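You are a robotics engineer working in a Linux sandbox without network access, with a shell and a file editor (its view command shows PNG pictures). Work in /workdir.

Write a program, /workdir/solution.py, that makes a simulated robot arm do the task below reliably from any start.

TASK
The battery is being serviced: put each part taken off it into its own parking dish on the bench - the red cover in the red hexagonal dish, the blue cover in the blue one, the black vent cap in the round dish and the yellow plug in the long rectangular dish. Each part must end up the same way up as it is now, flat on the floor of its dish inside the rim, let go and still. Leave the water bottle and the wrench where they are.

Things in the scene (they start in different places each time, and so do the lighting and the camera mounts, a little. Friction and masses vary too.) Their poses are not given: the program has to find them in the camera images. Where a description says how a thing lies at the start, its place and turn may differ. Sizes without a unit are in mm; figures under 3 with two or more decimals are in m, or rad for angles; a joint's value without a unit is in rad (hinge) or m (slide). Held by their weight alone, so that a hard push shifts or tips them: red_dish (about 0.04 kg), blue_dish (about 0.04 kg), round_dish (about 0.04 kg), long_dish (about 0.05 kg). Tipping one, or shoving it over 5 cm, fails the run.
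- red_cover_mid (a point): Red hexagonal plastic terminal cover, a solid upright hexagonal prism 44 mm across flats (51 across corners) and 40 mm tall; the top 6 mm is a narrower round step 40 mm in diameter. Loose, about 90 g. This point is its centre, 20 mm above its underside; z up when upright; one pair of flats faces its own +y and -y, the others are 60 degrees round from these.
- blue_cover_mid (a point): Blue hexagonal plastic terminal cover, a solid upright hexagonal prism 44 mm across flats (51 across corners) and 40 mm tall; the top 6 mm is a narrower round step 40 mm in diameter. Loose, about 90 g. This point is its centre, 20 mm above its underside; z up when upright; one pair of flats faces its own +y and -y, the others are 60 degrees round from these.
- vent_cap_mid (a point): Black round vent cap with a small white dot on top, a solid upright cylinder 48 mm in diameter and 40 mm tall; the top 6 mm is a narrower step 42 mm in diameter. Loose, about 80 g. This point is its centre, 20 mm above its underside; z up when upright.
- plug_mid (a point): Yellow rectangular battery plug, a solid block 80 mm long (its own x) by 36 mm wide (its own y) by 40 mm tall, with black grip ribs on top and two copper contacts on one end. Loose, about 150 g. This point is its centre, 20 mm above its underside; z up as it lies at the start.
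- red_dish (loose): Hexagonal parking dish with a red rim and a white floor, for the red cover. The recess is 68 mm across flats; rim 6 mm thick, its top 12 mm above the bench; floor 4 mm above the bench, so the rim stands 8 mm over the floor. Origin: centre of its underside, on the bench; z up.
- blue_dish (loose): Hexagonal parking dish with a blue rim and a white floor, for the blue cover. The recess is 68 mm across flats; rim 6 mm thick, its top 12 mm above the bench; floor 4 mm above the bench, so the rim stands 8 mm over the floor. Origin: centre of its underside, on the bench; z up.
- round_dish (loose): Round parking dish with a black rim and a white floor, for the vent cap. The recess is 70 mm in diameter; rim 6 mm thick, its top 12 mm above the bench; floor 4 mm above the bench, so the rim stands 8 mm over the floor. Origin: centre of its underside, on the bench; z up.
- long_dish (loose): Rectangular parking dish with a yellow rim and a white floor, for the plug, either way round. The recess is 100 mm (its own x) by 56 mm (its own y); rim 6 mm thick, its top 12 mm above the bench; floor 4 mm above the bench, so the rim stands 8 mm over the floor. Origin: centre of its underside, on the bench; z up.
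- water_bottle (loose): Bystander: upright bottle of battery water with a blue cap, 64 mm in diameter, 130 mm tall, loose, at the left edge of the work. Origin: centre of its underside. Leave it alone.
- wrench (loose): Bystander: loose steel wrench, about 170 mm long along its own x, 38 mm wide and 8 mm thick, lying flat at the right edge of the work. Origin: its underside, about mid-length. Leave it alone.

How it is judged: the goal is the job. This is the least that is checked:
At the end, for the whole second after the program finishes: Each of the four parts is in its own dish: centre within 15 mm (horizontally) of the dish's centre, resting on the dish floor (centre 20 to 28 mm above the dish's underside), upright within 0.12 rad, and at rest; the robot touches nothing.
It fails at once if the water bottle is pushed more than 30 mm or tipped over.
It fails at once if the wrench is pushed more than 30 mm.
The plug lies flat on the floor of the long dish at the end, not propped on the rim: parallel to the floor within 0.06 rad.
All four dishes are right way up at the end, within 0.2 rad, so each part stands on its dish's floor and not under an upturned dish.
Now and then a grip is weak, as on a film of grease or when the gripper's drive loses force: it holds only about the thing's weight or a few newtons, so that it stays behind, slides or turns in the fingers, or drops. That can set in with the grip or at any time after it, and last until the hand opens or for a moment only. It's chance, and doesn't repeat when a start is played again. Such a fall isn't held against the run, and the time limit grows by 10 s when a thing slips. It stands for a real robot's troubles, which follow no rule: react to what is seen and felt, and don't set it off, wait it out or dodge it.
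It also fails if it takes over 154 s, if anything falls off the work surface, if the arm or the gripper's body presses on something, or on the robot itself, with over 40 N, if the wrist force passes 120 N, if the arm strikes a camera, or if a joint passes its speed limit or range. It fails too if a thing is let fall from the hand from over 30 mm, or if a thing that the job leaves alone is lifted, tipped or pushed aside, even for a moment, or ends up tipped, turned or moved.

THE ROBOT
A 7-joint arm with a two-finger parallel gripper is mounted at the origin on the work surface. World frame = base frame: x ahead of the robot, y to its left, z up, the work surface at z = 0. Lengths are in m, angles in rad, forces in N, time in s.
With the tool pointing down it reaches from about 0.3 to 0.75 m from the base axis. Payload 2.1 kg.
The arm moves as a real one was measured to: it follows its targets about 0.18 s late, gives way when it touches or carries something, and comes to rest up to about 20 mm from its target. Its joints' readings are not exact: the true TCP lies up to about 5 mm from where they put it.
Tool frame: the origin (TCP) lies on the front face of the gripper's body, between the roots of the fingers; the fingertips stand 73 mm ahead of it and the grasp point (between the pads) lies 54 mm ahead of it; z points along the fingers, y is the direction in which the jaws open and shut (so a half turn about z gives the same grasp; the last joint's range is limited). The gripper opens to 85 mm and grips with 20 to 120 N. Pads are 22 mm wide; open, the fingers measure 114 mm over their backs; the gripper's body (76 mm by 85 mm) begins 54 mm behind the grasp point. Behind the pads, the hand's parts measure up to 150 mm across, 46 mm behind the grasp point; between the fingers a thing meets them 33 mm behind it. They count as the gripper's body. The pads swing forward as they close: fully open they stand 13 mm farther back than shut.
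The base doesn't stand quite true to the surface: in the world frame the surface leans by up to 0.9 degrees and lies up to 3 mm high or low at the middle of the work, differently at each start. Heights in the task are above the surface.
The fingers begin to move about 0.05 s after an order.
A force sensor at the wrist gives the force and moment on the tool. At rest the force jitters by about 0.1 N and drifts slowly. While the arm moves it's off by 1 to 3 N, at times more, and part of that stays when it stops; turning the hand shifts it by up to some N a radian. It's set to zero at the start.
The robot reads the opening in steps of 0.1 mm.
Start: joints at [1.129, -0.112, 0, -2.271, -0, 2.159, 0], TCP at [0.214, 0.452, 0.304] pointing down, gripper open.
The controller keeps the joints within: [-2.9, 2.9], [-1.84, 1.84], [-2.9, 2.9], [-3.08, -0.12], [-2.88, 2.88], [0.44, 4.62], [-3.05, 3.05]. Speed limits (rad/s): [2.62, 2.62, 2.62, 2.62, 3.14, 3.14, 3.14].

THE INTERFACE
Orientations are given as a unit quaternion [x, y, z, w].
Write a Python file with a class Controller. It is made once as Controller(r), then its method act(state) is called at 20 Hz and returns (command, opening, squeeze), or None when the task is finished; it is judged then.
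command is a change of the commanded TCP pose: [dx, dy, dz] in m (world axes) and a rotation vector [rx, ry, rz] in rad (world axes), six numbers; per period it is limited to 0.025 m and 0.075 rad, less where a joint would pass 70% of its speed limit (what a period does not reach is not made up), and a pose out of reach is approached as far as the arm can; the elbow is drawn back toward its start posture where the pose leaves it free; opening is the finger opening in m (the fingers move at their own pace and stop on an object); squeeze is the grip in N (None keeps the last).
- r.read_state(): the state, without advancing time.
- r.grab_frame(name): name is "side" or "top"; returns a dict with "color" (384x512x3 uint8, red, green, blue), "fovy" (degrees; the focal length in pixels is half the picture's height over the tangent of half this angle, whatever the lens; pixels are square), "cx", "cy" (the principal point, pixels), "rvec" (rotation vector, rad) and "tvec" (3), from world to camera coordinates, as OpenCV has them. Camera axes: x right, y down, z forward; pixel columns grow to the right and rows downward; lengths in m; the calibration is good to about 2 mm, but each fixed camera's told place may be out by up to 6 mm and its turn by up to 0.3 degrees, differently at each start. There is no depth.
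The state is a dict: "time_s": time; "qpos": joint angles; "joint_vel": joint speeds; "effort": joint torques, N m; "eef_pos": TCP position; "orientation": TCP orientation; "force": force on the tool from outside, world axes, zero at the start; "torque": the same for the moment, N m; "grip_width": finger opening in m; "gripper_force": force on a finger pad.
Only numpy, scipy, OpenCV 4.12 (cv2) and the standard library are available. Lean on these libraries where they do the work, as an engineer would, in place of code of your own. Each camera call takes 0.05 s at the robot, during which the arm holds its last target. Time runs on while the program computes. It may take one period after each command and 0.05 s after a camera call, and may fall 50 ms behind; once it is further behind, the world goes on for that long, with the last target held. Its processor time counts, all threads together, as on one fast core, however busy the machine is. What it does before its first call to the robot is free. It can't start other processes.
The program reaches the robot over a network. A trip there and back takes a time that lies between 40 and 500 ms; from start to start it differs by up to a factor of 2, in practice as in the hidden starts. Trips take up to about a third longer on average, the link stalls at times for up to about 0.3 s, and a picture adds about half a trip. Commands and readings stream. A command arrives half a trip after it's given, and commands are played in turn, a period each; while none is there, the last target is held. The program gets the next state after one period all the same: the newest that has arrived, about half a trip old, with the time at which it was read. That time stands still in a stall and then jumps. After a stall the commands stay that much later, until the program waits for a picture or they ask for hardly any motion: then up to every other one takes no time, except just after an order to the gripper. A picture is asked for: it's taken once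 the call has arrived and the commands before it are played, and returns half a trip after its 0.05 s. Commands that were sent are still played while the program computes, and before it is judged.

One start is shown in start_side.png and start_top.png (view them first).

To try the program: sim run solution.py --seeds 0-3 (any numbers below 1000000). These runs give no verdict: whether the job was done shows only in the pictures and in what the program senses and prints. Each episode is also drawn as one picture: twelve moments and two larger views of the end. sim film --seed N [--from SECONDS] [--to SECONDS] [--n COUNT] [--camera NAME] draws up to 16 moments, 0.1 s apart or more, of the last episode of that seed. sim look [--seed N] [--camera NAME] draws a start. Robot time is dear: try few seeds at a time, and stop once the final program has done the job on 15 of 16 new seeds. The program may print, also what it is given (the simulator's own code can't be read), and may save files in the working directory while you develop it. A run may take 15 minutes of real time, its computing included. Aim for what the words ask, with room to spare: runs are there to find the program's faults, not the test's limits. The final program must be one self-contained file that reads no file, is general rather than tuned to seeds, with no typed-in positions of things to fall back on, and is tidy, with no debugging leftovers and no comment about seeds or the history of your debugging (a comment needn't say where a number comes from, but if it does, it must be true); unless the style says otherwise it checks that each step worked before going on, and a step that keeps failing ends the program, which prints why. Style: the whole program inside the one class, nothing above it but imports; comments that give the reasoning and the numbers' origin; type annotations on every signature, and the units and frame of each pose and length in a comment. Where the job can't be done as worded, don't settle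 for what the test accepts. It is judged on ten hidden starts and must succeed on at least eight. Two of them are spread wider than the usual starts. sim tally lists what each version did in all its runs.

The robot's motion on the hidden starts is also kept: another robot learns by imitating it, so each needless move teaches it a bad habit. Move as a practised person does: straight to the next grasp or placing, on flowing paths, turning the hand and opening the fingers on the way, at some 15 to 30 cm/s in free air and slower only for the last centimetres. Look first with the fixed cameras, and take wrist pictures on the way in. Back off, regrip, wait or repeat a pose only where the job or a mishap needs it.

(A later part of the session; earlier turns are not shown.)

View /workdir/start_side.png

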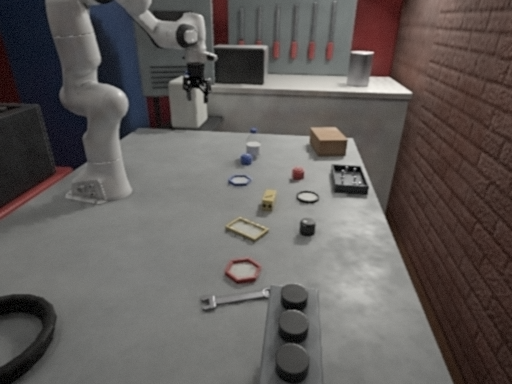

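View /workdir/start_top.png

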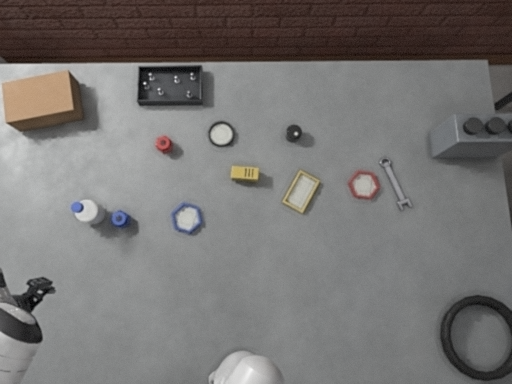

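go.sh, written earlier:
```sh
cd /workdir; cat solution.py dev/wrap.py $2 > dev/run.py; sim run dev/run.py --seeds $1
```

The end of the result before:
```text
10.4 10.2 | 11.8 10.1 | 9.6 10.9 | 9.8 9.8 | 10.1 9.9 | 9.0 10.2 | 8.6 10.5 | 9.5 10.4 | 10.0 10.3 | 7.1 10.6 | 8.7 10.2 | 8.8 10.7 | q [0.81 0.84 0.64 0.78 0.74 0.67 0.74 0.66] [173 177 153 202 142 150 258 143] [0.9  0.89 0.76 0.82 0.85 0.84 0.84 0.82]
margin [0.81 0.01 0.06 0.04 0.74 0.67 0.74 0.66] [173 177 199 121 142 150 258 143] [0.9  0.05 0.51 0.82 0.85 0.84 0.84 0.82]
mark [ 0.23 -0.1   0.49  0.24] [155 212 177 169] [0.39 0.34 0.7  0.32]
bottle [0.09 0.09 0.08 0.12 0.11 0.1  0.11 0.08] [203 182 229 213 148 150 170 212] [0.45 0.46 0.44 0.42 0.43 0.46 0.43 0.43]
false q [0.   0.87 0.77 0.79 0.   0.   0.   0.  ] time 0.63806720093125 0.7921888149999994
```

```bash
cd /workdir; wc solution.py; sed -n 1,560p solution.py
```

```bash
cd /workdir; cat dev/many.py dev/off.py dev/go.sh dev/wrap.py dev/ed.py
```

```text
 1159  8099 66128 solution.py
from collections import deque
from itertools import permutations, product
from operator import itemgetter
from typing import Any, Generator, Optional, Sequence

import cv2
import numpy as np
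from scipy.linalg import block_diag
from scipy.optimize import least_squares
from scipy.spatial.distance import cdist
from scipy.spatial.transform import Rotation


class Controller:
    """Parks four battery parts, each in its own dish.

    The top camera finds the things and a shape model is fitted to each. One Kalman
    filter holds their places together with the errors of both cameras, of the bench
    and of the arm, so each part that is set down and seen improves the next placing.
    The job is a generator that moves a reference pose once a period; `track` turns
    that pose into commands.

    Units are m, rad, N and s, and the frame is the world frame, unless a comment says
    otherwise. A "pose" is [x, y, z, yaw]: for a thing, the centre of its underside and
    the heading of its own x; for the hand, the TCP as the joints report it, pointing
    down, and the heading of the tool's x (the jaws move at right angles to that).
    """

    Steps = Generator[None, None, Any]  # a piece of the job; it yields once a period

    # Things 0 to 3 are the parts; part i belongs in dish i + 4.
    NAMES = ("red cover", "blue cover", "vent cap", "plug",
             "red dish", "blue dish", "round dish", "long dish")
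    COVERS, CAP, PLUG, DISHES = (0, 1), 2, 3, (4, 5, 6, 7)
    GRIPPED = 8  # an extra shape: the part in hand with the two fingertips
    # The turn that makes a thing look the same again; the cap has its dot, 0 is round.
    SYMMETRY = (np.pi / 3, np.pi / 3, 2 * np.pi, np.pi, np.pi / 3, np.pi / 3, 0.0, np.pi)
    # Sizes from the task, m.
    WIDTH = (0.044, 0.044, 0.048, 0.036)  # between the pads
    PART_HEIGHT, FLOOR, RIM = 0.040, 0.004, 0.012
    BOTTLE_RADIUS, BOTTLE_HEIGHT = 0.032, 0.130
    FULL_OPENING, FINGER_LENGTH = 0.085, 0.073

    # TCP above a part's underside, m. The fingertips are then about 17 mm up: they pass
    # over the rims, and the pads hold the part at and above its centre of mass.
    GRIP_HEIGHT = 0.089
    EARLY = 0.0055  # m; a part that touches down this much too soon may be on the rim
    SQUEEZE = 50.0  # N; the parts are solid and weigh 1.5 N at most
    PERIOD = 0.05  # s
    CRUISE, CLIMB, TURN_RATE = 0.27, 0.12, 1.2  # m/s across, m/s up or down, rad/s
    MAX_TRIES = 4  # per part

    # The Franka arm's modified Denavit-Hartenberg rows (a in m, d in m, twist in
    # quarter turns), and the flange and the TCP along the last axis, m.
    LINKS = ((0, 0.333, 0), (0, 0, -1), (0, 0.316, 1), (0.0825, 0, 1),
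             (-0.0825, 0.384, -1), (0, 0, 1), (0.088, 0, 1))
    FLANGE, TOOL = 0.107, 0.208
    # A spring-and-friction model fitted to recordings of this arm.
    JOINT_FRICTION = np.array([0.62, 1.5, 0.46, 1.1, 0.76, 0.44, 0.43])  # N m
    JOINT_DAMPING = np.array([3.1, 4.6, 4.0, 4.2, 2.7, 1.6, 1.1])  # N m s/rad
    JOINT_STIFFNESS = np.array([37, 28, 46, 23, 32, 23, 9])  # N m/rad
    FLANGE_STIFFNESS = np.array([390, 390, 390, 12, 12, 12])  # N/m, then N m/rad

    # Where things stand in the filter's state. Each camera has a shift (m) and a turn
    # (rad); the bench a height (m) and two slopes; the arm an outward, a sideways and
    # an upward error (m); each thing the x, y, z of its underside (m).
    CAMERA = {"top": 0, "side": 6}
    BENCH, ARM, THINGS = 12, 15, 18

    # Plan views of the bench, m: the cell size, and the corner that lets them take in
    # all that the arm reaches in front of it.
    CELL, PLAN_CORNER, PLAN_SIZE = 0.003, np.array([0.15, -0.66]), (230, 440)

    def __init__(self, r: Any) -> None:
        cv2.setNumThreads(1)
        self.robot = r
        self.state: dict = {}
        self.script = self.job()
        self.opening = self.FULL_OPENING

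        # Each thing is a stack of prisms (outline in its own frame, bottom, top), m.
        # A flat one is a face of another colour: a cover's dark centre and the cap's
        # dot (both measured in the pictures), a dish's mouth and floor.
        cover = [(self.polygon(6, 0.044), 0, 0.034), (self.polygon(16, 0.040), 0.034, 0.040),
                 (self.polygon(12, 0.016), 0.040, 0.040)]
        cap = [(self.polygon(16, 0.048), 0, 0.034), (self.polygon(16, 0.042), 0.034, 0.040),
               (self.polygon(8, 0.010) + [0.011, 0], 0.040, 0.040)]
        self.shapes = [cover, cover, cap, [(self.rectangle(0.080, 0.036), 0, 0.040)]]
        hexagonal = (self.polygon(6, 0.080), self.polygon(6, 0.068))
        for outer, recess in (hexagonal, hexagonal,
                              (self.polygon(20, 0.082), self.polygon(20, 0.070)),
                              (self.rectangle(0.112, 0.068), self.rectangle(0.100, 0.056))):
            self.shapes.append([(outer, 0, self.RIM), (recess, self.RIM, self.RIM),
                                (recess, self.FLOOR, self.FLOOR)])
        self.shapes.append([])  # GRIPPED, made for each grip

        # The standard deviations are about half the limits that the task gives.
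        camera = [0.003] * 3 + [0.0025] * 3
        spread = camera * 2 + [0.002, 0.008, 0.008] + [0.002] * 3 + [0.1] * 24
        self.mean, self.cov = np.zeros(len(spread)), np.diag(np.square(spread))
        self.yaws = np.zeros(8)
        self.bottle_cap = np.zeros(3)  # where the top camera shows it
        self.top_eye = np.zeros(3)  # where the top camera is
        self.middle = np.zeros(2)  # x, y of the middle of the work
        self.todo = set(range(4))  # parts still to be moved
        self.blocked: list[tuple[int, float]] = []  # (part, yaw) where a finger met something
        self.missing: set[int] = set()  # parts that are not where they were thought to be
        self.unseen: set[int] = set()  # parts set down and not yet checked by camera
        self.seated = [False] * 4  # whether each part was felt to reach its dish's floor

        self.ref = np.zeros(4)  # the pose the hand should have now
        self.trail: deque = deque(maxlen=20)  # the last second's reference poses
        self.sent_position, self.sent_turn = np.zeros(3), Rotation.identity()
        self.bias = np.zeros(6)  # offset against sag: m, then a rotation vector
        self.free_wrench = np.zeros(6)  # the wrist's reading just before a touch
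        self.pressing = False  # contact is expected, so height errors are not corrected

    def act(self, state: dict) -> Optional[tuple[np.ndarray, float, float]]:
        self.state = state
        try:
            next(self.script)
        except StopIteration:
            print("Done: all four parts were seen in their dishes.")
            return None
        except RuntimeError as reason:
            print(f"Stopped: {reason}")
            return None
        return self.track(), float(self.opening), self.SQUEEZE

    # ------------------------------------------------------------------ the job

    def job(self) -> Steps:
        self.start_tracking()
        self.survey()
        tries = [0] * 4
        while self.missing or self.todo or self.unseen:
            if self.missing:
                yield from self.find_again(self.missing.pop())
            elif self.todo:
                part, pick_yaw, place_yaw = self.choose()
                tries[part] += 1
                if tries[part] > self.MAX_TRIES:
                    raise RuntimeError(f"the {self.NAMES[part]} is not parked after "
                                       f"{self.MAX_TRIES} tries.")
                if not ((yield from self.pick(part, pick_yaw))
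                        and (yield from self.place(part, place_yaw))):
                    self.missing.add(part)
            else:
                yield from self.final_check()

    def pick(self, part: int, yaw: float) -> Steps:
        """Go to the part and grip it. Returns whether it is held."""
        goal = self.hand_pose(self.pose(part)[:3] + [0, 0, self.GRIP_HEIGHT], yaw)
        opening = self.grip_opening(part, yaw)[0]
        # The hand is lined up 48 mm above the grip, before the fingertips pass the part's top.
        path = self.route(goal, [(0.048, 0.085), (0.015, 0.045)], opening, None)
        start_height, free = self.ref[2], deque(maxlen=10)
        for self.ref in self.and_stay(path, 3.0):
            if self.ref[2] > min(start_height + 0.03, goal[2] + 0.04):
                self.opening = opening  # clear of the last part by now
            yield
            off = self.offset_from(goal)
            if off[2] > 0.035 or np.hypot(*off[:2]) > 0.03 or not free:
                free.append(self.state["force"][2])
            elif self.state["force"][2] - np.median(free) > 8.0:  # well over the 3 N of motion
                print(f"A finger landed on something at the {self.NAMES[part]}.")
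                self.blocked.append((part, yaw))
                return False
            # The readings are older than the order to close will be when it arrives,
            # so the last millimetres are covered by then.
            if self.ref is path[-1] and abs(off[2]) < 0.006 and np.hypot(*off[:2]) < 0.005:
                break
        if np.linalg.norm(off) > 0.010:
            print(f"The hand did not get to the {self.NAMES[part]}.")
            return False

        # The arm has to stand while the fingers close, so that is when pictures are taken.
        self.opening, self.pressing = 0.0, True
        yield
        self.todo.discard(part)
        self.seated[part] = False
        self.check_parked()
        side = None
        # The side camera sees along y, so it is of use when the jaws close more or less along x.
        if self.doubt_across_jaws(part) > 0.0025 and abs(np.sin(yaw)) > 0.5:
            for _ in range(7):  # the fingers close at about 0.13 m/s
                yield
            side = self.look("side")
        widths: deque = deque(maxlen=3)  # the last three fresh readings
        stamp = self.state["time_s"]
        for _ in range(60):
            yield
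            if self.state["time_s"] > stamp:
                stamp = self.state["time_s"]
                widths.append(self.state["grip_width"])
            if len(widths) == 3 and np.ptp(widths) < 0.0005 and widths[-1] < opening - 0.005:
                break
        # The pads give by up to 2 mm; a cover caught by its corners is 7 mm wider.
        width = self.state["grip_width"]
        if not -0.004 < width - self.WIDTH[part] < 0.009:
            print(f"The grip on the {self.NAMES[part]} is {width * 1000:.0f} mm wide.")
            yield from self.release(opening)
            return False
        self.centre_in_jaws(part)
        if side:
            self.measure_gripped(side, part)
        return True

    def place(self, part: int, yaw: float) -> Steps:
        """Carry the held part to its dish and set it down. Returns False if it is lost."""
        gripped = self.state
        if part == self.PLUG:  # in trials it touched down 2.5 mm sooner than the others
            self.move_thing(part, self.block(self.THINGS + 3 * part), np.array([0, 0, -0.0025]), 0.001)
        goal = self.placing_pose(part, yaw)
        path = self.route(goal, [(0.036, 0.06), (0.016, 0.03)], self.WIDTH[part], part)
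        height = yield from self.lower(part, path, goal)
        # The rim stands 8 mm over the floor, but landing on it is rare, so the line between
        # the two is drawn above the middle. A touch far higher than the rim is a part
        # that has slid down in the fingers.
        if height is not None and self.EARLY < height < 0.013:
            height = yield from self.feel_for_floor(part, goal, height)
        if height is None:
            print(f"The {self.NAMES[part]} slipped out of the fingers.")
            yield from self.halt()
            return False

        self.move_with_hand(part, gripped)
        self.seated[part] = abs(height) < self.EARLY
        if not self.seated[part]:
            self.forget(part, 0.01)  # it has shifted in the fingers, and says nothing of the bench
        self.rest_on_bench(part, self.FLOOR, 0.001)
        # Opening only a little keeps the fingers off the neighbours. If they have slid down
        # into the dish it is less still, or they would wedge in the rim and lift it.
        yield from self.release(self.state["grip_width"] + (0.016 if height > -0.005 else 0.008))
        self.unseen.add(part)
        return True

    def lower(self, part: int, path: list[np.ndarray], goal: np.ndarray) -> Steps:
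        """Follow a path that ends in the dish until the held part bears on something.

        Returns the height above `goal` at which it stopped (m), or None if the part is
        lost on the way.
        """
        # Until something is felt the path creeps on, by 8 mm and no more: under a weak grip
        # the fingers would slide down the part into the dish with next to no force.
        creep = np.clip(np.arange(len(path) + 8) - len(path) + 9, 0, 16) * 0.0005
        path = list(np.array(self.and_stay(path, 0.4)) - np.outer(creep, [0, 0, 1, 0]))
        free, felt = deque([self.wrench()], maxlen=8), 0
        for pose in self.and_stay(path, 1.2):
            if not felt:
                self.ref = pose
            self.pressing = np.linalg.norm(self.ref[:3] - goal[:3]) < 0.03
            stamp = self.state["time_s"]
            yield
            width, loaded = self.state["grip_width"], self.state["gripper_force"] > 3.0
            if width < 0.012 or (width < self.WIDTH[part] - 0.006 and not loaded):
                return None
            if self.state["time_s"] == stamp:
                continue
            off = self.offset_from(goal)
            self.free_wrench = np.median(free, axis=0)
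            # On the slow last stretch the force wavers by about 1 N, before it by 3 N.
            push = self.state["force"][2] - self.free_wrench[2]
            near = self.pressing and np.hypot(*off[:2]) < 0.015
            felt = felt + 1 if near and push > (2.0 if off[2] < 0.014 else 4.5) else 0
            if felt >= 2:
                break
            if not felt and off[2] > 0.006:
                free.append(self.wrench())
        return float(self.offset_from(goal)[2])

    def feel_for_floor(self, part: int, goal: np.ndarray, first: float) -> Steps:
        """After a touch `first` (m) above `goal`, try again 8 mm away from the side that touched.

        A part that was on the rim now goes lower. One that does not has slid down in the
        fingers and was on the floor already, so it is put back in the middle. Returns
        what `lower` does.
        """
        print(f"The {self.NAMES[part]} touched {first * 1000:.0f} mm early.")
        loads = []
        for _ in range(6):
            yield
            loads.append(self.wrench() - self.free_wrench)
        # Moment = lever x force, about a sensor at the flange.
        fx, fy, _, mx, my, _ = np.mean(loads, axis=0)
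        depth = self.TOOL - self.FLANGE + self.GRIP_HEIGHT
< truncated lines 288-307 >
...er_force"] > 3.0
            if width > held + 0.005 and loaded:
                self.opening = held + 0.005  # the finger backs are pressing on something
            elif width > self.opening - 0.003 and not loaded:
                self.pressing = False
                return
        raise RuntimeError("the fingers do not open.")

    def halt(self) -> Steps:
        """Brake to a stop in 0.3 s and stay above the fallen part."""
        self.pressing = False
        step = (self.trail[-1] - self.trail[-2]) * [1, 1, 0, 1]
        for share in np.linspace(1, 0, 7)[1:]:
            self.ref = self.ref + share * step
            self.ref[2] += np.clip(self.GRIP_HEIGHT + 0.045 - self.ref[2], 0, 0.006)
            yield

    def find_again(self, part: int) -> Steps:
        """After a miss or a slip, get the arm out of the picture and look for the part."""
        self.todo.add(part)
        self.unseen.discard(part)
        # It lies where it was, under the hand, or on the line between the two.
        spots = np.linspace(self.pose(part)[:2], self.state["eef_pos"][:2], 4)
        for margin in (0.05, 0.12):  # m kept in view around those spots
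            yield from self.stand_clear(spots, margin)
            top = self.look("top")
            if self.resurvey(top, part):
                self.require_upright(top, part)
                return
        raise RuntimeError(f"the {self.NAMES[part]} is not to be seen within reach.")

    def final_check(self) -> Steps:
        """Withdraw far enough for the top camera to see the parts not yet checked."""
        for margin in (0.015, 0.07):  # m kept in view around the dishes
            yield from self.stand_clear(np.vstack([self.footprint(i + 4, 0) for i in self.unseen]), margin)
            self.check_parked()
            if not self.unseen:
                return
        raise RuntimeError("the arm hides a dish, so the result cannot be checked.")

    def stand_clear(self, spots: np.ndarray, margin: float) -> Steps:
        """Go to the nearest pose that leaves `margin` (m) in view round each spot (x, y)."""
        radius, bearing = np.hypot(*self.ref[:2]), np.arctan2(self.ref[1], self.ref[0])
        options = [np.array([r * np.cos(bearing + a), r * np.sin(bearing + a),
                             self.GRIP_HEIGHT + 0.08, self.ref[3] + a])
                   for r in np.arange(max(radius, 0.36), 0.35, -0.06)
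                   for a in np.arange(-1.2, 1.21, 0.1) if abs(bearing + a) < 1.1]
        distances = [np.linalg.norm(option[:2] - self.ref[:2]) for option in options]
        for index in np.argsort(distances):
            goal = options[index]
            if (np.linalg.norm(goal[:2] - self.bottle()) > 0.14
                    and self.view_room(spots, goal).min() > margin):
                break
        else:
            raise RuntimeError("there is no pose from which the dishes can be seen.")
        start_height = self.ref[2]
        for self.ref in self.route(goal, [], self.FULL_OPENING, None):
            if self.ref[2] > start_height + 0.03:
                self.opening = max(self.opening, 0.07)
            yield
        for _ in range(4):  # the arm's own lag; the picture waits for the commands
            yield

    # ----------------------------------------------------------------- planning

    def choose(self) -> tuple[int, float, float]:
        """The next part, and the hand's yaw for picking and for placing it.

        Costs are in m of travel: the shortest round of the parts left, plus turning,
        plus a price on tight room, which puts off a part that another one blocks.
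        """
        options = []
        for part in self.todo:
            here, dish = self.pose(part), self.pose(part + 4)
            tour = min(self.tour_length((part,) + rest)
                       for rest in permutations(self.todo - {part}))
            any_way = part == self.CAP  # the others are gripped and set down by their flats
            step = np.pi / 12 if any_way else self.SYMMETRY[part]
            for pick_yaw in self.hand_yaws(here, self.ref[3] if any_way else here[3], step):
                room = self.grip_opening(part, pick_yaw)[1]
                for place_yaw in self.hand_yaws(dish, pick_yaw if any_way else dish[3], step):
                    turn = abs(place_yaw - pick_yaw)
                    if turn > (np.pi if part == self.PLUG else 1.6):
                        continue
                    hand = np.r_[dish[:2], dish[2] + self.FLOOR + self.GRIP_HEIGHT, place_yaw]
                    room_there = self.room(hand[None], self.WIDTH[part] + 0.016, part, True)[0]
                    cost = tour + 0.1 * abs(pick_yaw - self.ref[3]) + 0.12 * turn
                    cost += sum(40 * max(0.018 - gap, 0) + 200 * max(0.006 - gap, 0)
                                for gap in (room, room_there))
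                    cost += sum(0.3 * np.cos(pick_yaw - yaw) ** 2 for i, yaw in self.blocked if i == part)
                    if len(self.todo) == 4:
                        # Nothing is calibrated yet. The cameras' error cancels along the
                        # pads if the part is not turned, and across them the side camera
                        # measures it, best along x. Flat sides forgive more than the cap's.
                        cost += 0.25 * turn + 0.2 * abs(np.cos(pick_yaw)) + 0.2 * (part == self.CAP)
                    options.append((cost, part, pick_yaw, place_yaw))
        return min(options)[1:]

    def tour_length(self, order: Sequence[int]) -> float:
        """Level distance (m) from the hand through these parts and their dishes."""
        stops = [self.ref[:2]] + [self.pose(i + k)[:2] for i in order for k in (0, 4)]
        return float(np.linalg.norm(np.diff(stops, axis=0), axis=1).sum())

    def hand_yaws(self, pose: np.ndarray, base: float, step: float) -> np.ndarray:
        """Yaws `base` + k `step` at a pose that keep the last joint 0.5 rad off its stops."""
        yaws = base + step * np.arange(-24, 25)
        return yaws[np.abs(yaws - np.arctan2(pose[1], pose[0])) < 2.5]

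    def grip_opening(self, part: int, yaw: float) -> tuple[float, float]:
        """The opening for coming down on a part, and the room left outside the hand, m.

        It is 16 mm a side, for the cameras' error, or as much as is left outside the
        fingers where a neighbour stands close.
        """
        hand = np.r_[self.pose(part)[:3] + [0, 0, self.GRIP_HEIGHT], yaw]
        for gap in (0.016, 0.013, 0.010, 0.008):
            opening = self.WIDTH[part] + 2 * gap
            room = self.room(hand[None], opening, part)[0]
            if room > gap - 0.003:
                break
        return opening, room

    def room(self, poses: np.ndarray, opening: float, ignore: Optional[int],
             load: bool = False) -> np.ndarray:
        """Least gap (m) from the hand at each pose to the bottle and the other parts.

        The hand is a few boxes (half sizes along the tool's x and y, and reach below
        the TCP, m, from the task's figures); `load` adds the part `ignore` to them.
        """
        boxes = [(0.013, opening / 2 + 0.016, self.FINGER_LENGTH),
                 (0.020, 0.065 + 0.12 * opening, 0.030), (0.038, 0.043, 0.0)]
        if load:
            boxes.append((*self.shapes[ignore][0][0].max(axis=0), self.GRIP_HEIGHT))
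        boxes = np.array(boxes)
        # Obstacles are points round the top edges.
        points = [np.c_[self.polygon(24, 2 * self.BOTTLE_RADIUS) + self.bottle(),
                        np.full(24, self.BOTTLE_HEIGHT)]]
        for other in set(range(4)) - {ignore}:
            pose, corners = self.pose(other), self.shapes[other][0][0]
            edge = np.linspace(corners, np.roll(corners, 1, axis=0), 32 // len(corners),
                               endpoint=False).reshape(-1, 2)
            points.append(np.c_[edge @ self.planar(pose[3]).T + pose[:2],
                                np.full(len(edge), pose[2] + self.PART_HEIGHT)])
        dx, dy, dz = np.moveaxis(np.vstack(points)[None] - poses[:, None, :3], 2, 0)
        cos, sin = np.cos(poses[:, 3:]), np.sin(poses[:, 3:])
        local = np.stack([np.abs(cos * dx + sin * dy), np.abs(cos * dy - sin * dx), -dz], axis=-1)
        outside = local[:, :, None] - boxes
        gaps = np.linalg.norm(np.maximum(outside, 0), axis=-1) + np.minimum(outside.max(axis=-1), 0)
        return gaps.min(axis=(1, 2))

    def route(self, goal: np.ndarray, approach: list[tuple[float, float]], opening: float,
              held: Optional[int]) -> list[np.ndarray]:
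        """The lowest arch from the reference to `goal` that clears everything.

        `approach` lists the stretches of the upright way down, as (height above the goal
        in m, speed from there on in m/s). Low is also safest, should the part drop.
        """
        start = self.ref
        lift = np.array([0, 0, 1, 0])
        down = [goal + height * lift for height, _ in approach] + [goal]
        low = bool(start[2] < self.GRIP_HEIGHT + 0.03)
        span = np.linalg.norm(goal[:2] - start[:2])
        best, best_room = [], -np.inf
        for level in self.GRIP_HEIGHT + np.array([0.045, 0.06, 0.075, 0.095, 0.12, 0.16]):
            for slope in (0.07, 0.02):  # m over which the arch rises and falls
                share = min(slope / max(span, 1e-3), 0.4)
                rise, fall = start + share * (goal - start), goal + share * (start - goal)
                rise[2], fall[2] = level, level
                # Go straight up first: out of the dish, or clear of the part just parked.
                up = max(0.028 if held is not None else 0.042, level - start[2] - slope / 2)
                over = down[0] + max(level - slope / 2 - down[0][2], 0) * lift
                arch = np.array([start + up * lift, rise, fall, over] if low else [start, fall, over])
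                speeds = self.CRUISE * np.array([0.75, 1.0, 0.65][-len(arch) + 1:])
                # The hand turns evenly along the arch, which is slowed if that takes longer.
                times = np.cumsum(np.linalg.norm(np.diff(arch[:, :3], axis=0), axis=1) / speeds) + 1e-6
                arch[:, 3] = start[3] + (goal[3] - start[3]) * np.r_[0, times] / times[-1]
                speeds /= max(1, abs(goal[3] - start[3]) / self.TURN_RATE / times[-1])
                path = self.glide(list(arch) + down,
                                  [self.CLIMB, *speeds, self.CLIMB] + [speed for _, speed in approach])
                poses = np.array(path)
                # At the two ends the room is what the choice of grip made it.
                away = np.minimum(np.linalg.norm(poses[:, :2] - start[:2], axis=1),
                                  np.linalg.norm(poses[:, :2] - goal[:2], axis=1))
                gaps = self.room(poses, opening, held, held is not None)
                spare = (gaps - np.minimum(away / 2, 0.018))[away > 0.012].min(initial=1.0)
                if spare >= 0:
                    return path
                if spare > best_room + 0.002:
                    best, best_room = path, spare
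        return best

    def glide(self, points: list[np.ndarray], speeds: list[float]) -> list[np.ndarray]:
        """One pose a period from the reference through `points`, each leg at its speed (m/s).

        Averaging over 0.6 s rounds the corners and eases the start and stop.
        """
        nodes = np.array([self.ref] + points)
        legs = np.diff(nodes, axis=0)
        times = np.r_[0, np.cumsum(np.maximum(np.linalg.norm(legs[:, :3], axis=1) / speeds,
                                              np.abs(legs[:, 3]) / self.TURN_RATE) + 1e-6)]
        window = np.hanning(14)[1:-1]
        pad = (len(window) - 1) * self.PERIOD
        clock = np.arange(self.PERIOD - pad, times[-1] + pad + self.PERIOD, self.PERIOD)
        return list(np.transpose([np.convolve(np.interp(clock, times, axis), window / window.sum(),
                                              "valid") for axis in nodes.T]))

    def and_stay(self, path: list[np.ndarray], seconds: float) -> list[np.ndarray]:
        """The path with its last pose kept on, for readings that arrive late."""
        return path + [path[-1]] * round(seconds / self.PERIOD)

    # ------------------------------------------------------------------ the arm

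    def start_tracking(self) -> None:
        self.sent_position = np.array(self.state["eef_pos"], float)
        self.sent_turn = Rotation.from_quat(self.state["orientation"])
        heading = self.sent_turn.apply([1, 0, 0])
        self.ref = np.r_[self.sent_position, np.arctan2(heading[1], heading[0])]
        self.trail.extend([self.ref] * 2)

    def track(self) -> np.ndarray:
        """The command that keeps the hand on the reference.

        The arm is a soft spring with dry friction, which alone would leave it up to 10 mm
        short. So the target is offset by the stretch of that spring which the motion
        needs, and a slow integrator takes out the sag. The gains were tuned on the fitted
        model of the arm, with delays of 0.1 to 0.55 s.
        """
        velocity = (self.ref - self.trail[-1]) / self.PERIOD
        acceleration = (velocity - (self.trail[-1] - self.trail[-2]) / self.PERIOD) / self.PERIOD
        self.trail.append(self.ref)
        miss, speed = self.off_trail()
        miss = np.clip(miss, -0.02, 0.02) * [1, 1, not self.pressing, 1, 1, 1]
        miss *= np.exp(-speed / 0.2)  # at speed it is mostly passing lag

        origins, axes = self.kinematics(self.state["qpos"])
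        wrist, flange, tcp, tips = (self.jacobian(origins, axes, ahead) for ahead in
                                    (0.0, self.FLANGE, self.TOOL, self.TOOL + self.FINGER_LENGTH))
        inverse = np.linalg.pinv(tips)
        rates = inverse @ np.r_[velocity[:3], 0, 0, velocity[3]]
        moving = np.tanh(rates / 0.04)
        # A joint at rest is leant on toward its goal with about its friction, which
        # closes the dead band and is too little to make it overshoot.
        leaning = (1 - np.abs(moving)) * np.tanh(inverse @ miss / 0.0035)
        torque = (self.JOINT_FRICTION * (1.25 * moving + leaning)
                  + 0.4 * self.JOINT_DAMPING * rates + flange[:3].T @ (14 * velocity[:3])  # N s/m
                  + wrist[:3].T @ (5.5 * np.clip(acceleration[:3], -1.2, 1.2)))  # kg
        stiffness = flange.T * self.FLANGE_STIFFNESS @ flange + np.diag(self.JOINT_STIFFNESS)
        self.bias = np.clip(self.bias + 0.55 * self.PERIOD * miss, -0.025, 0.025)
        offset = tcp @ np.linalg.solve(stiffness, torque) + self.bias

        shift = self.ref[:3] + offset[:3] - self.sent_position
        twist = (Rotation.from_rotvec(offset[3:]) * self.pointing_down(self.ref[3])
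                 * self.sent_turn.inv()).as_rotvec()
        # Just inside the interface's limits, so that the sum of the commands is known.
        shift *= min(1, 0.024 / (np.linalg.norm(shift) + 1e-9))
```

```text

from off import *
import cv2
from multiprocessing import Pool
class C(Controller):
    def fit(s,v,*a):
        if v['name']=='side': return np.array(a[1]),0,0
        r=super().fit(v,*a); s.F[a[0][-1]].append((r[1],r[0][-1])); return r
def prep(sd):
    r=Rb(0); r.fr[0]['color']=cv2.imread(f'/workdir/dev/looks/{sd}.png')[...,::-1].copy(); c=C(r); c.F=[[] for _ in range(8)]; c.state=r.st; c.start_tracking(); return r,c
def one(sd):
    r,c=prep(sd); t=time.process_time()
    try: c.survey()
    except RuntimeError as e: return sd,str(e)
    t=time.process_time()-t; top=c.look('top'); q=[];q2=[]
    for F in c.F:
        b=max(F,key=lambda f:f[0]); q.append(b[0]); q2.append(max([f[0] for f in F if np.linalg.norm(f[1][:2]-b[1][:2])>.005],default=0))
    return sd,np.array(q),np.array(q2),np.array([c.top_mark(top,i) for i in range(4)]),t,np.linalg.norm(np.array([c.pose(i)[:2] for i in range(8)])-c.bottle(),axis=1)
if __name__=='__main__':
    R=Pool(4).map(one,range(100,260)); np.set_printoptions(precision=2)
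    for r in R:
        if len(r)==2: print(r)
    R=[r for r in R if len(r)>2]; S=np.array([r[0] for r in R])
    for n,a in (('q',[r[1] for r in R]),('margin',[r[1]-r[2] for r in R]),('mark',[r[3] for r in R]),('bottle',[r[5] for r in R])): print(n,np.min(a,0),S[np.argmin(a,0)],np.median(a,0))
    print('false q',np.max([r[2] for r in R],0),'time',np.mean([r[4] for r in R]),np.max([r[4] for r in R]))
import sys,pickle,time,numpy as np
sys.path.insert(0,'/workdir')
from solution import Controller
np.set_printoptions(precision=1,suppress=True,linewidth=200)
class Rb:
    def __init__(s,sd): s.fr,s.st=pickle.load(open(f'/workdir/dev/s{sd}.pkl','rb'))
    def grab_frame(s,n): return s.fr[0 if n=='top' else 1]
def make(sd,C=Controller):
    r=Rb(sd); c=C(r); c.state=r.st; c.start_tracking(); c.survey(); return c
if __name__=='__main__':
  class C(Controller):
    def update(s,m,e,n):
        sp=m@s.cov@m.T+n*n*np.eye(len(m)); 
        if len(m)==2: s.nis.append(e@np.linalg.solve(sp,e))
        return super().update(m,e,n)
    def measure(s,*a):
        r=super().measure(*a); return r
  for sd in range(12):
    C.nis=[]; C.q=[]; t=time.process_time(); c=make(sd,C); t1=time.process_time(); ch=c.choose(); t2=time.process_time()
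    print(sd,'%.2f %.2f'%(t1-t,t2-t1),'bottle',c.bottle()*1e3,'bench',c.mean[12:15]*1e3,np.sqrt(np.diag(c.cov))[[12,13,14,18,19,20]]*1e3,'nis',np.array(c.nis[8:]),'q',np.array(c.q))
    out=[]
    while c.todo:
        p,a,b=c.choose(); op,room=c.grip_opening(p,a); t=time.process_time()
        g=c.hand_pose(c.pose(p)[:3]+[0,0,c.GRIP_HEIGHT],a); pa=c.route(g,[(.04,.09),(.015,.06)],op,None); c.ref=g
        g=c.hand_pose(c.pose(p+4)[:3]+[0,0,c.GRIP_HEIGHT+.004],b); pb=c.route(g,[(.032,.07),(.016,.035)],c.WIDTH[p],p); c.ref=g
        c.put(p,c.pose(p+4),.004); c.todo.discard(p)
        out.append('%d y%.1f>%.1f op%.0f room%.0f h%.0f/%.0f T%.1f/%.1f c%.2f'%(p,a,b,op*1e3,room*1e3,np.array(pa)[:,2].max()*1e3,np.array(pb)[:,2].max()*1e3,len(pa)/20,len(pb)/20,time.process_time()-t))
    print('    ',' | '.join(out))
cd /workdir; cat solution.py dev/wrap.py $2 > dev/run.py; sim run dev/run.py --seeds $1

import pickle, hashlib
Base=Controller
class Controller(Base):
    def __init__(s,r):
        super().__init__(r); s.log=[]; s.pics=[]; np.set_printoptions(precision=1,suppress=True,linewidth=200)
    def p(s,*a): print('%.1f'%s.state['time_s'],*a)
    def act(s,st):
        o=super().act(st)
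        s.log.append((dict(st),s.ref.copy(),s.sent_position.copy(),s.sent_turn.as_quat(),s.opening))
        if o is None:
            n=hashlib.md5(s.pics[0][1]['matrix'].tobytes()).hexdigest()[:6]; print('log',n)
            pickle.dump(getattr(s,'grips',[]),open(f'/workdir/dev/g_{n}.pkl','wb')); pickle.dump((s.log,s.pics),open(f'/workdir/dev/l_{n}.pkl','wb'))
        return o
    def look(s,n):
        v=super().look(n); s.pics.append((s.state['time_s'],dict(v,image=v['image'].astype(np.uint8)),s.mean.copy(),s.yaws.copy(),s.ref.copy(),dict(s.state))); return v
    def centre_in_jaws(s,p):
        e=(s.grip_point()-s.ref[:3]+[0,0,.073])*1e3
        s.p('grip',s.NAMES[p],'w %.1f f %.0f'%(s.state['grip_width']*1e3,s.state['gripper_force']),'track',e); super().centre_in_jaws(p)
    def lower(s,p,path,goal):
        r=yield from super().lower(p,path,goal)
        s.p('  touch',r and '%.1f'%(r*1e3),'track',(s.grip_point()-goal[:3])[:2]*1e3,'w %.1f f %.0f'%(s.state['grip_width']*1e3,s.state['gripper_force'])); return r
    def fit(s,*a):
        r=super().fit(*a); s.qs=getattr(s,'qs',[])+[r[1]]; s.lq=r[1:]; return r
    def measure(s,top,g,*a):
        s.qs=[]; b=s.pose(g[-1])-s.pose(g[0]); r=super().measure(top,g,*a)
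        if len(s.pics)>1 and (len(g)>1 or not r):
            a=s.pose(g[-1])-s.pose(g[0]); m=s.SYMMETRY[g[-1]] or 1e-9
            s.p('    seen',g,r,'q %.2f'%max(s.qs),'expected',b[:2]*1e3,'off',a[:2]*1e3,'yaw %.0f'%np.degrees((a[3]+m/2)%m-m/2),'gap %.1f'%(s.rim_gap(g[-1]%4)*1e3),'mark %.2f'%s.top_mark(top,g[-1]%4))
        return r
    def resurvey(s,top,p):
        r=super().resurvey(top,p); s.p('    lost',p,r,s.pose(p)*1e3,'mark %.2f'%s.top_mark(top,p)); return r
    def measure_gripped(s,v,p):
        s.grips=getattr(s,'grips',[])+[(len(s.pics)-1,p,s.mean.copy(),s.cov.copy(),s.yaws.copy(),dict(s.state))]
        b=s.pose(p)-s.pose(p+4); d=s.doubt_across_jaws(p); super().measure_gripped(v,p)
        s.p('    side q %.2f share %.2f'%s.lq,'yaw %.0f'%np.degrees(s.ref[3]),'moved',(s.pose(p)-s.pose(p+4)-b)[:3]*1e3)
class Ed:
    def __init__(s,p='/workdir/solution.py'): s.p=p; s.s=open(p).read()
    def rep(s,a,b):
        assert s.s.count(a)==1,(s.s.count(a),a); s.s=s.s.replace(a,b)
    def between(s,a,b,new):
        i=s.s.index(a); j=s.s.index(b,i); s.s=s.s[:i]+new+s.s[j:]
    def save(s): open(s.p,'w').write(s.s)
```

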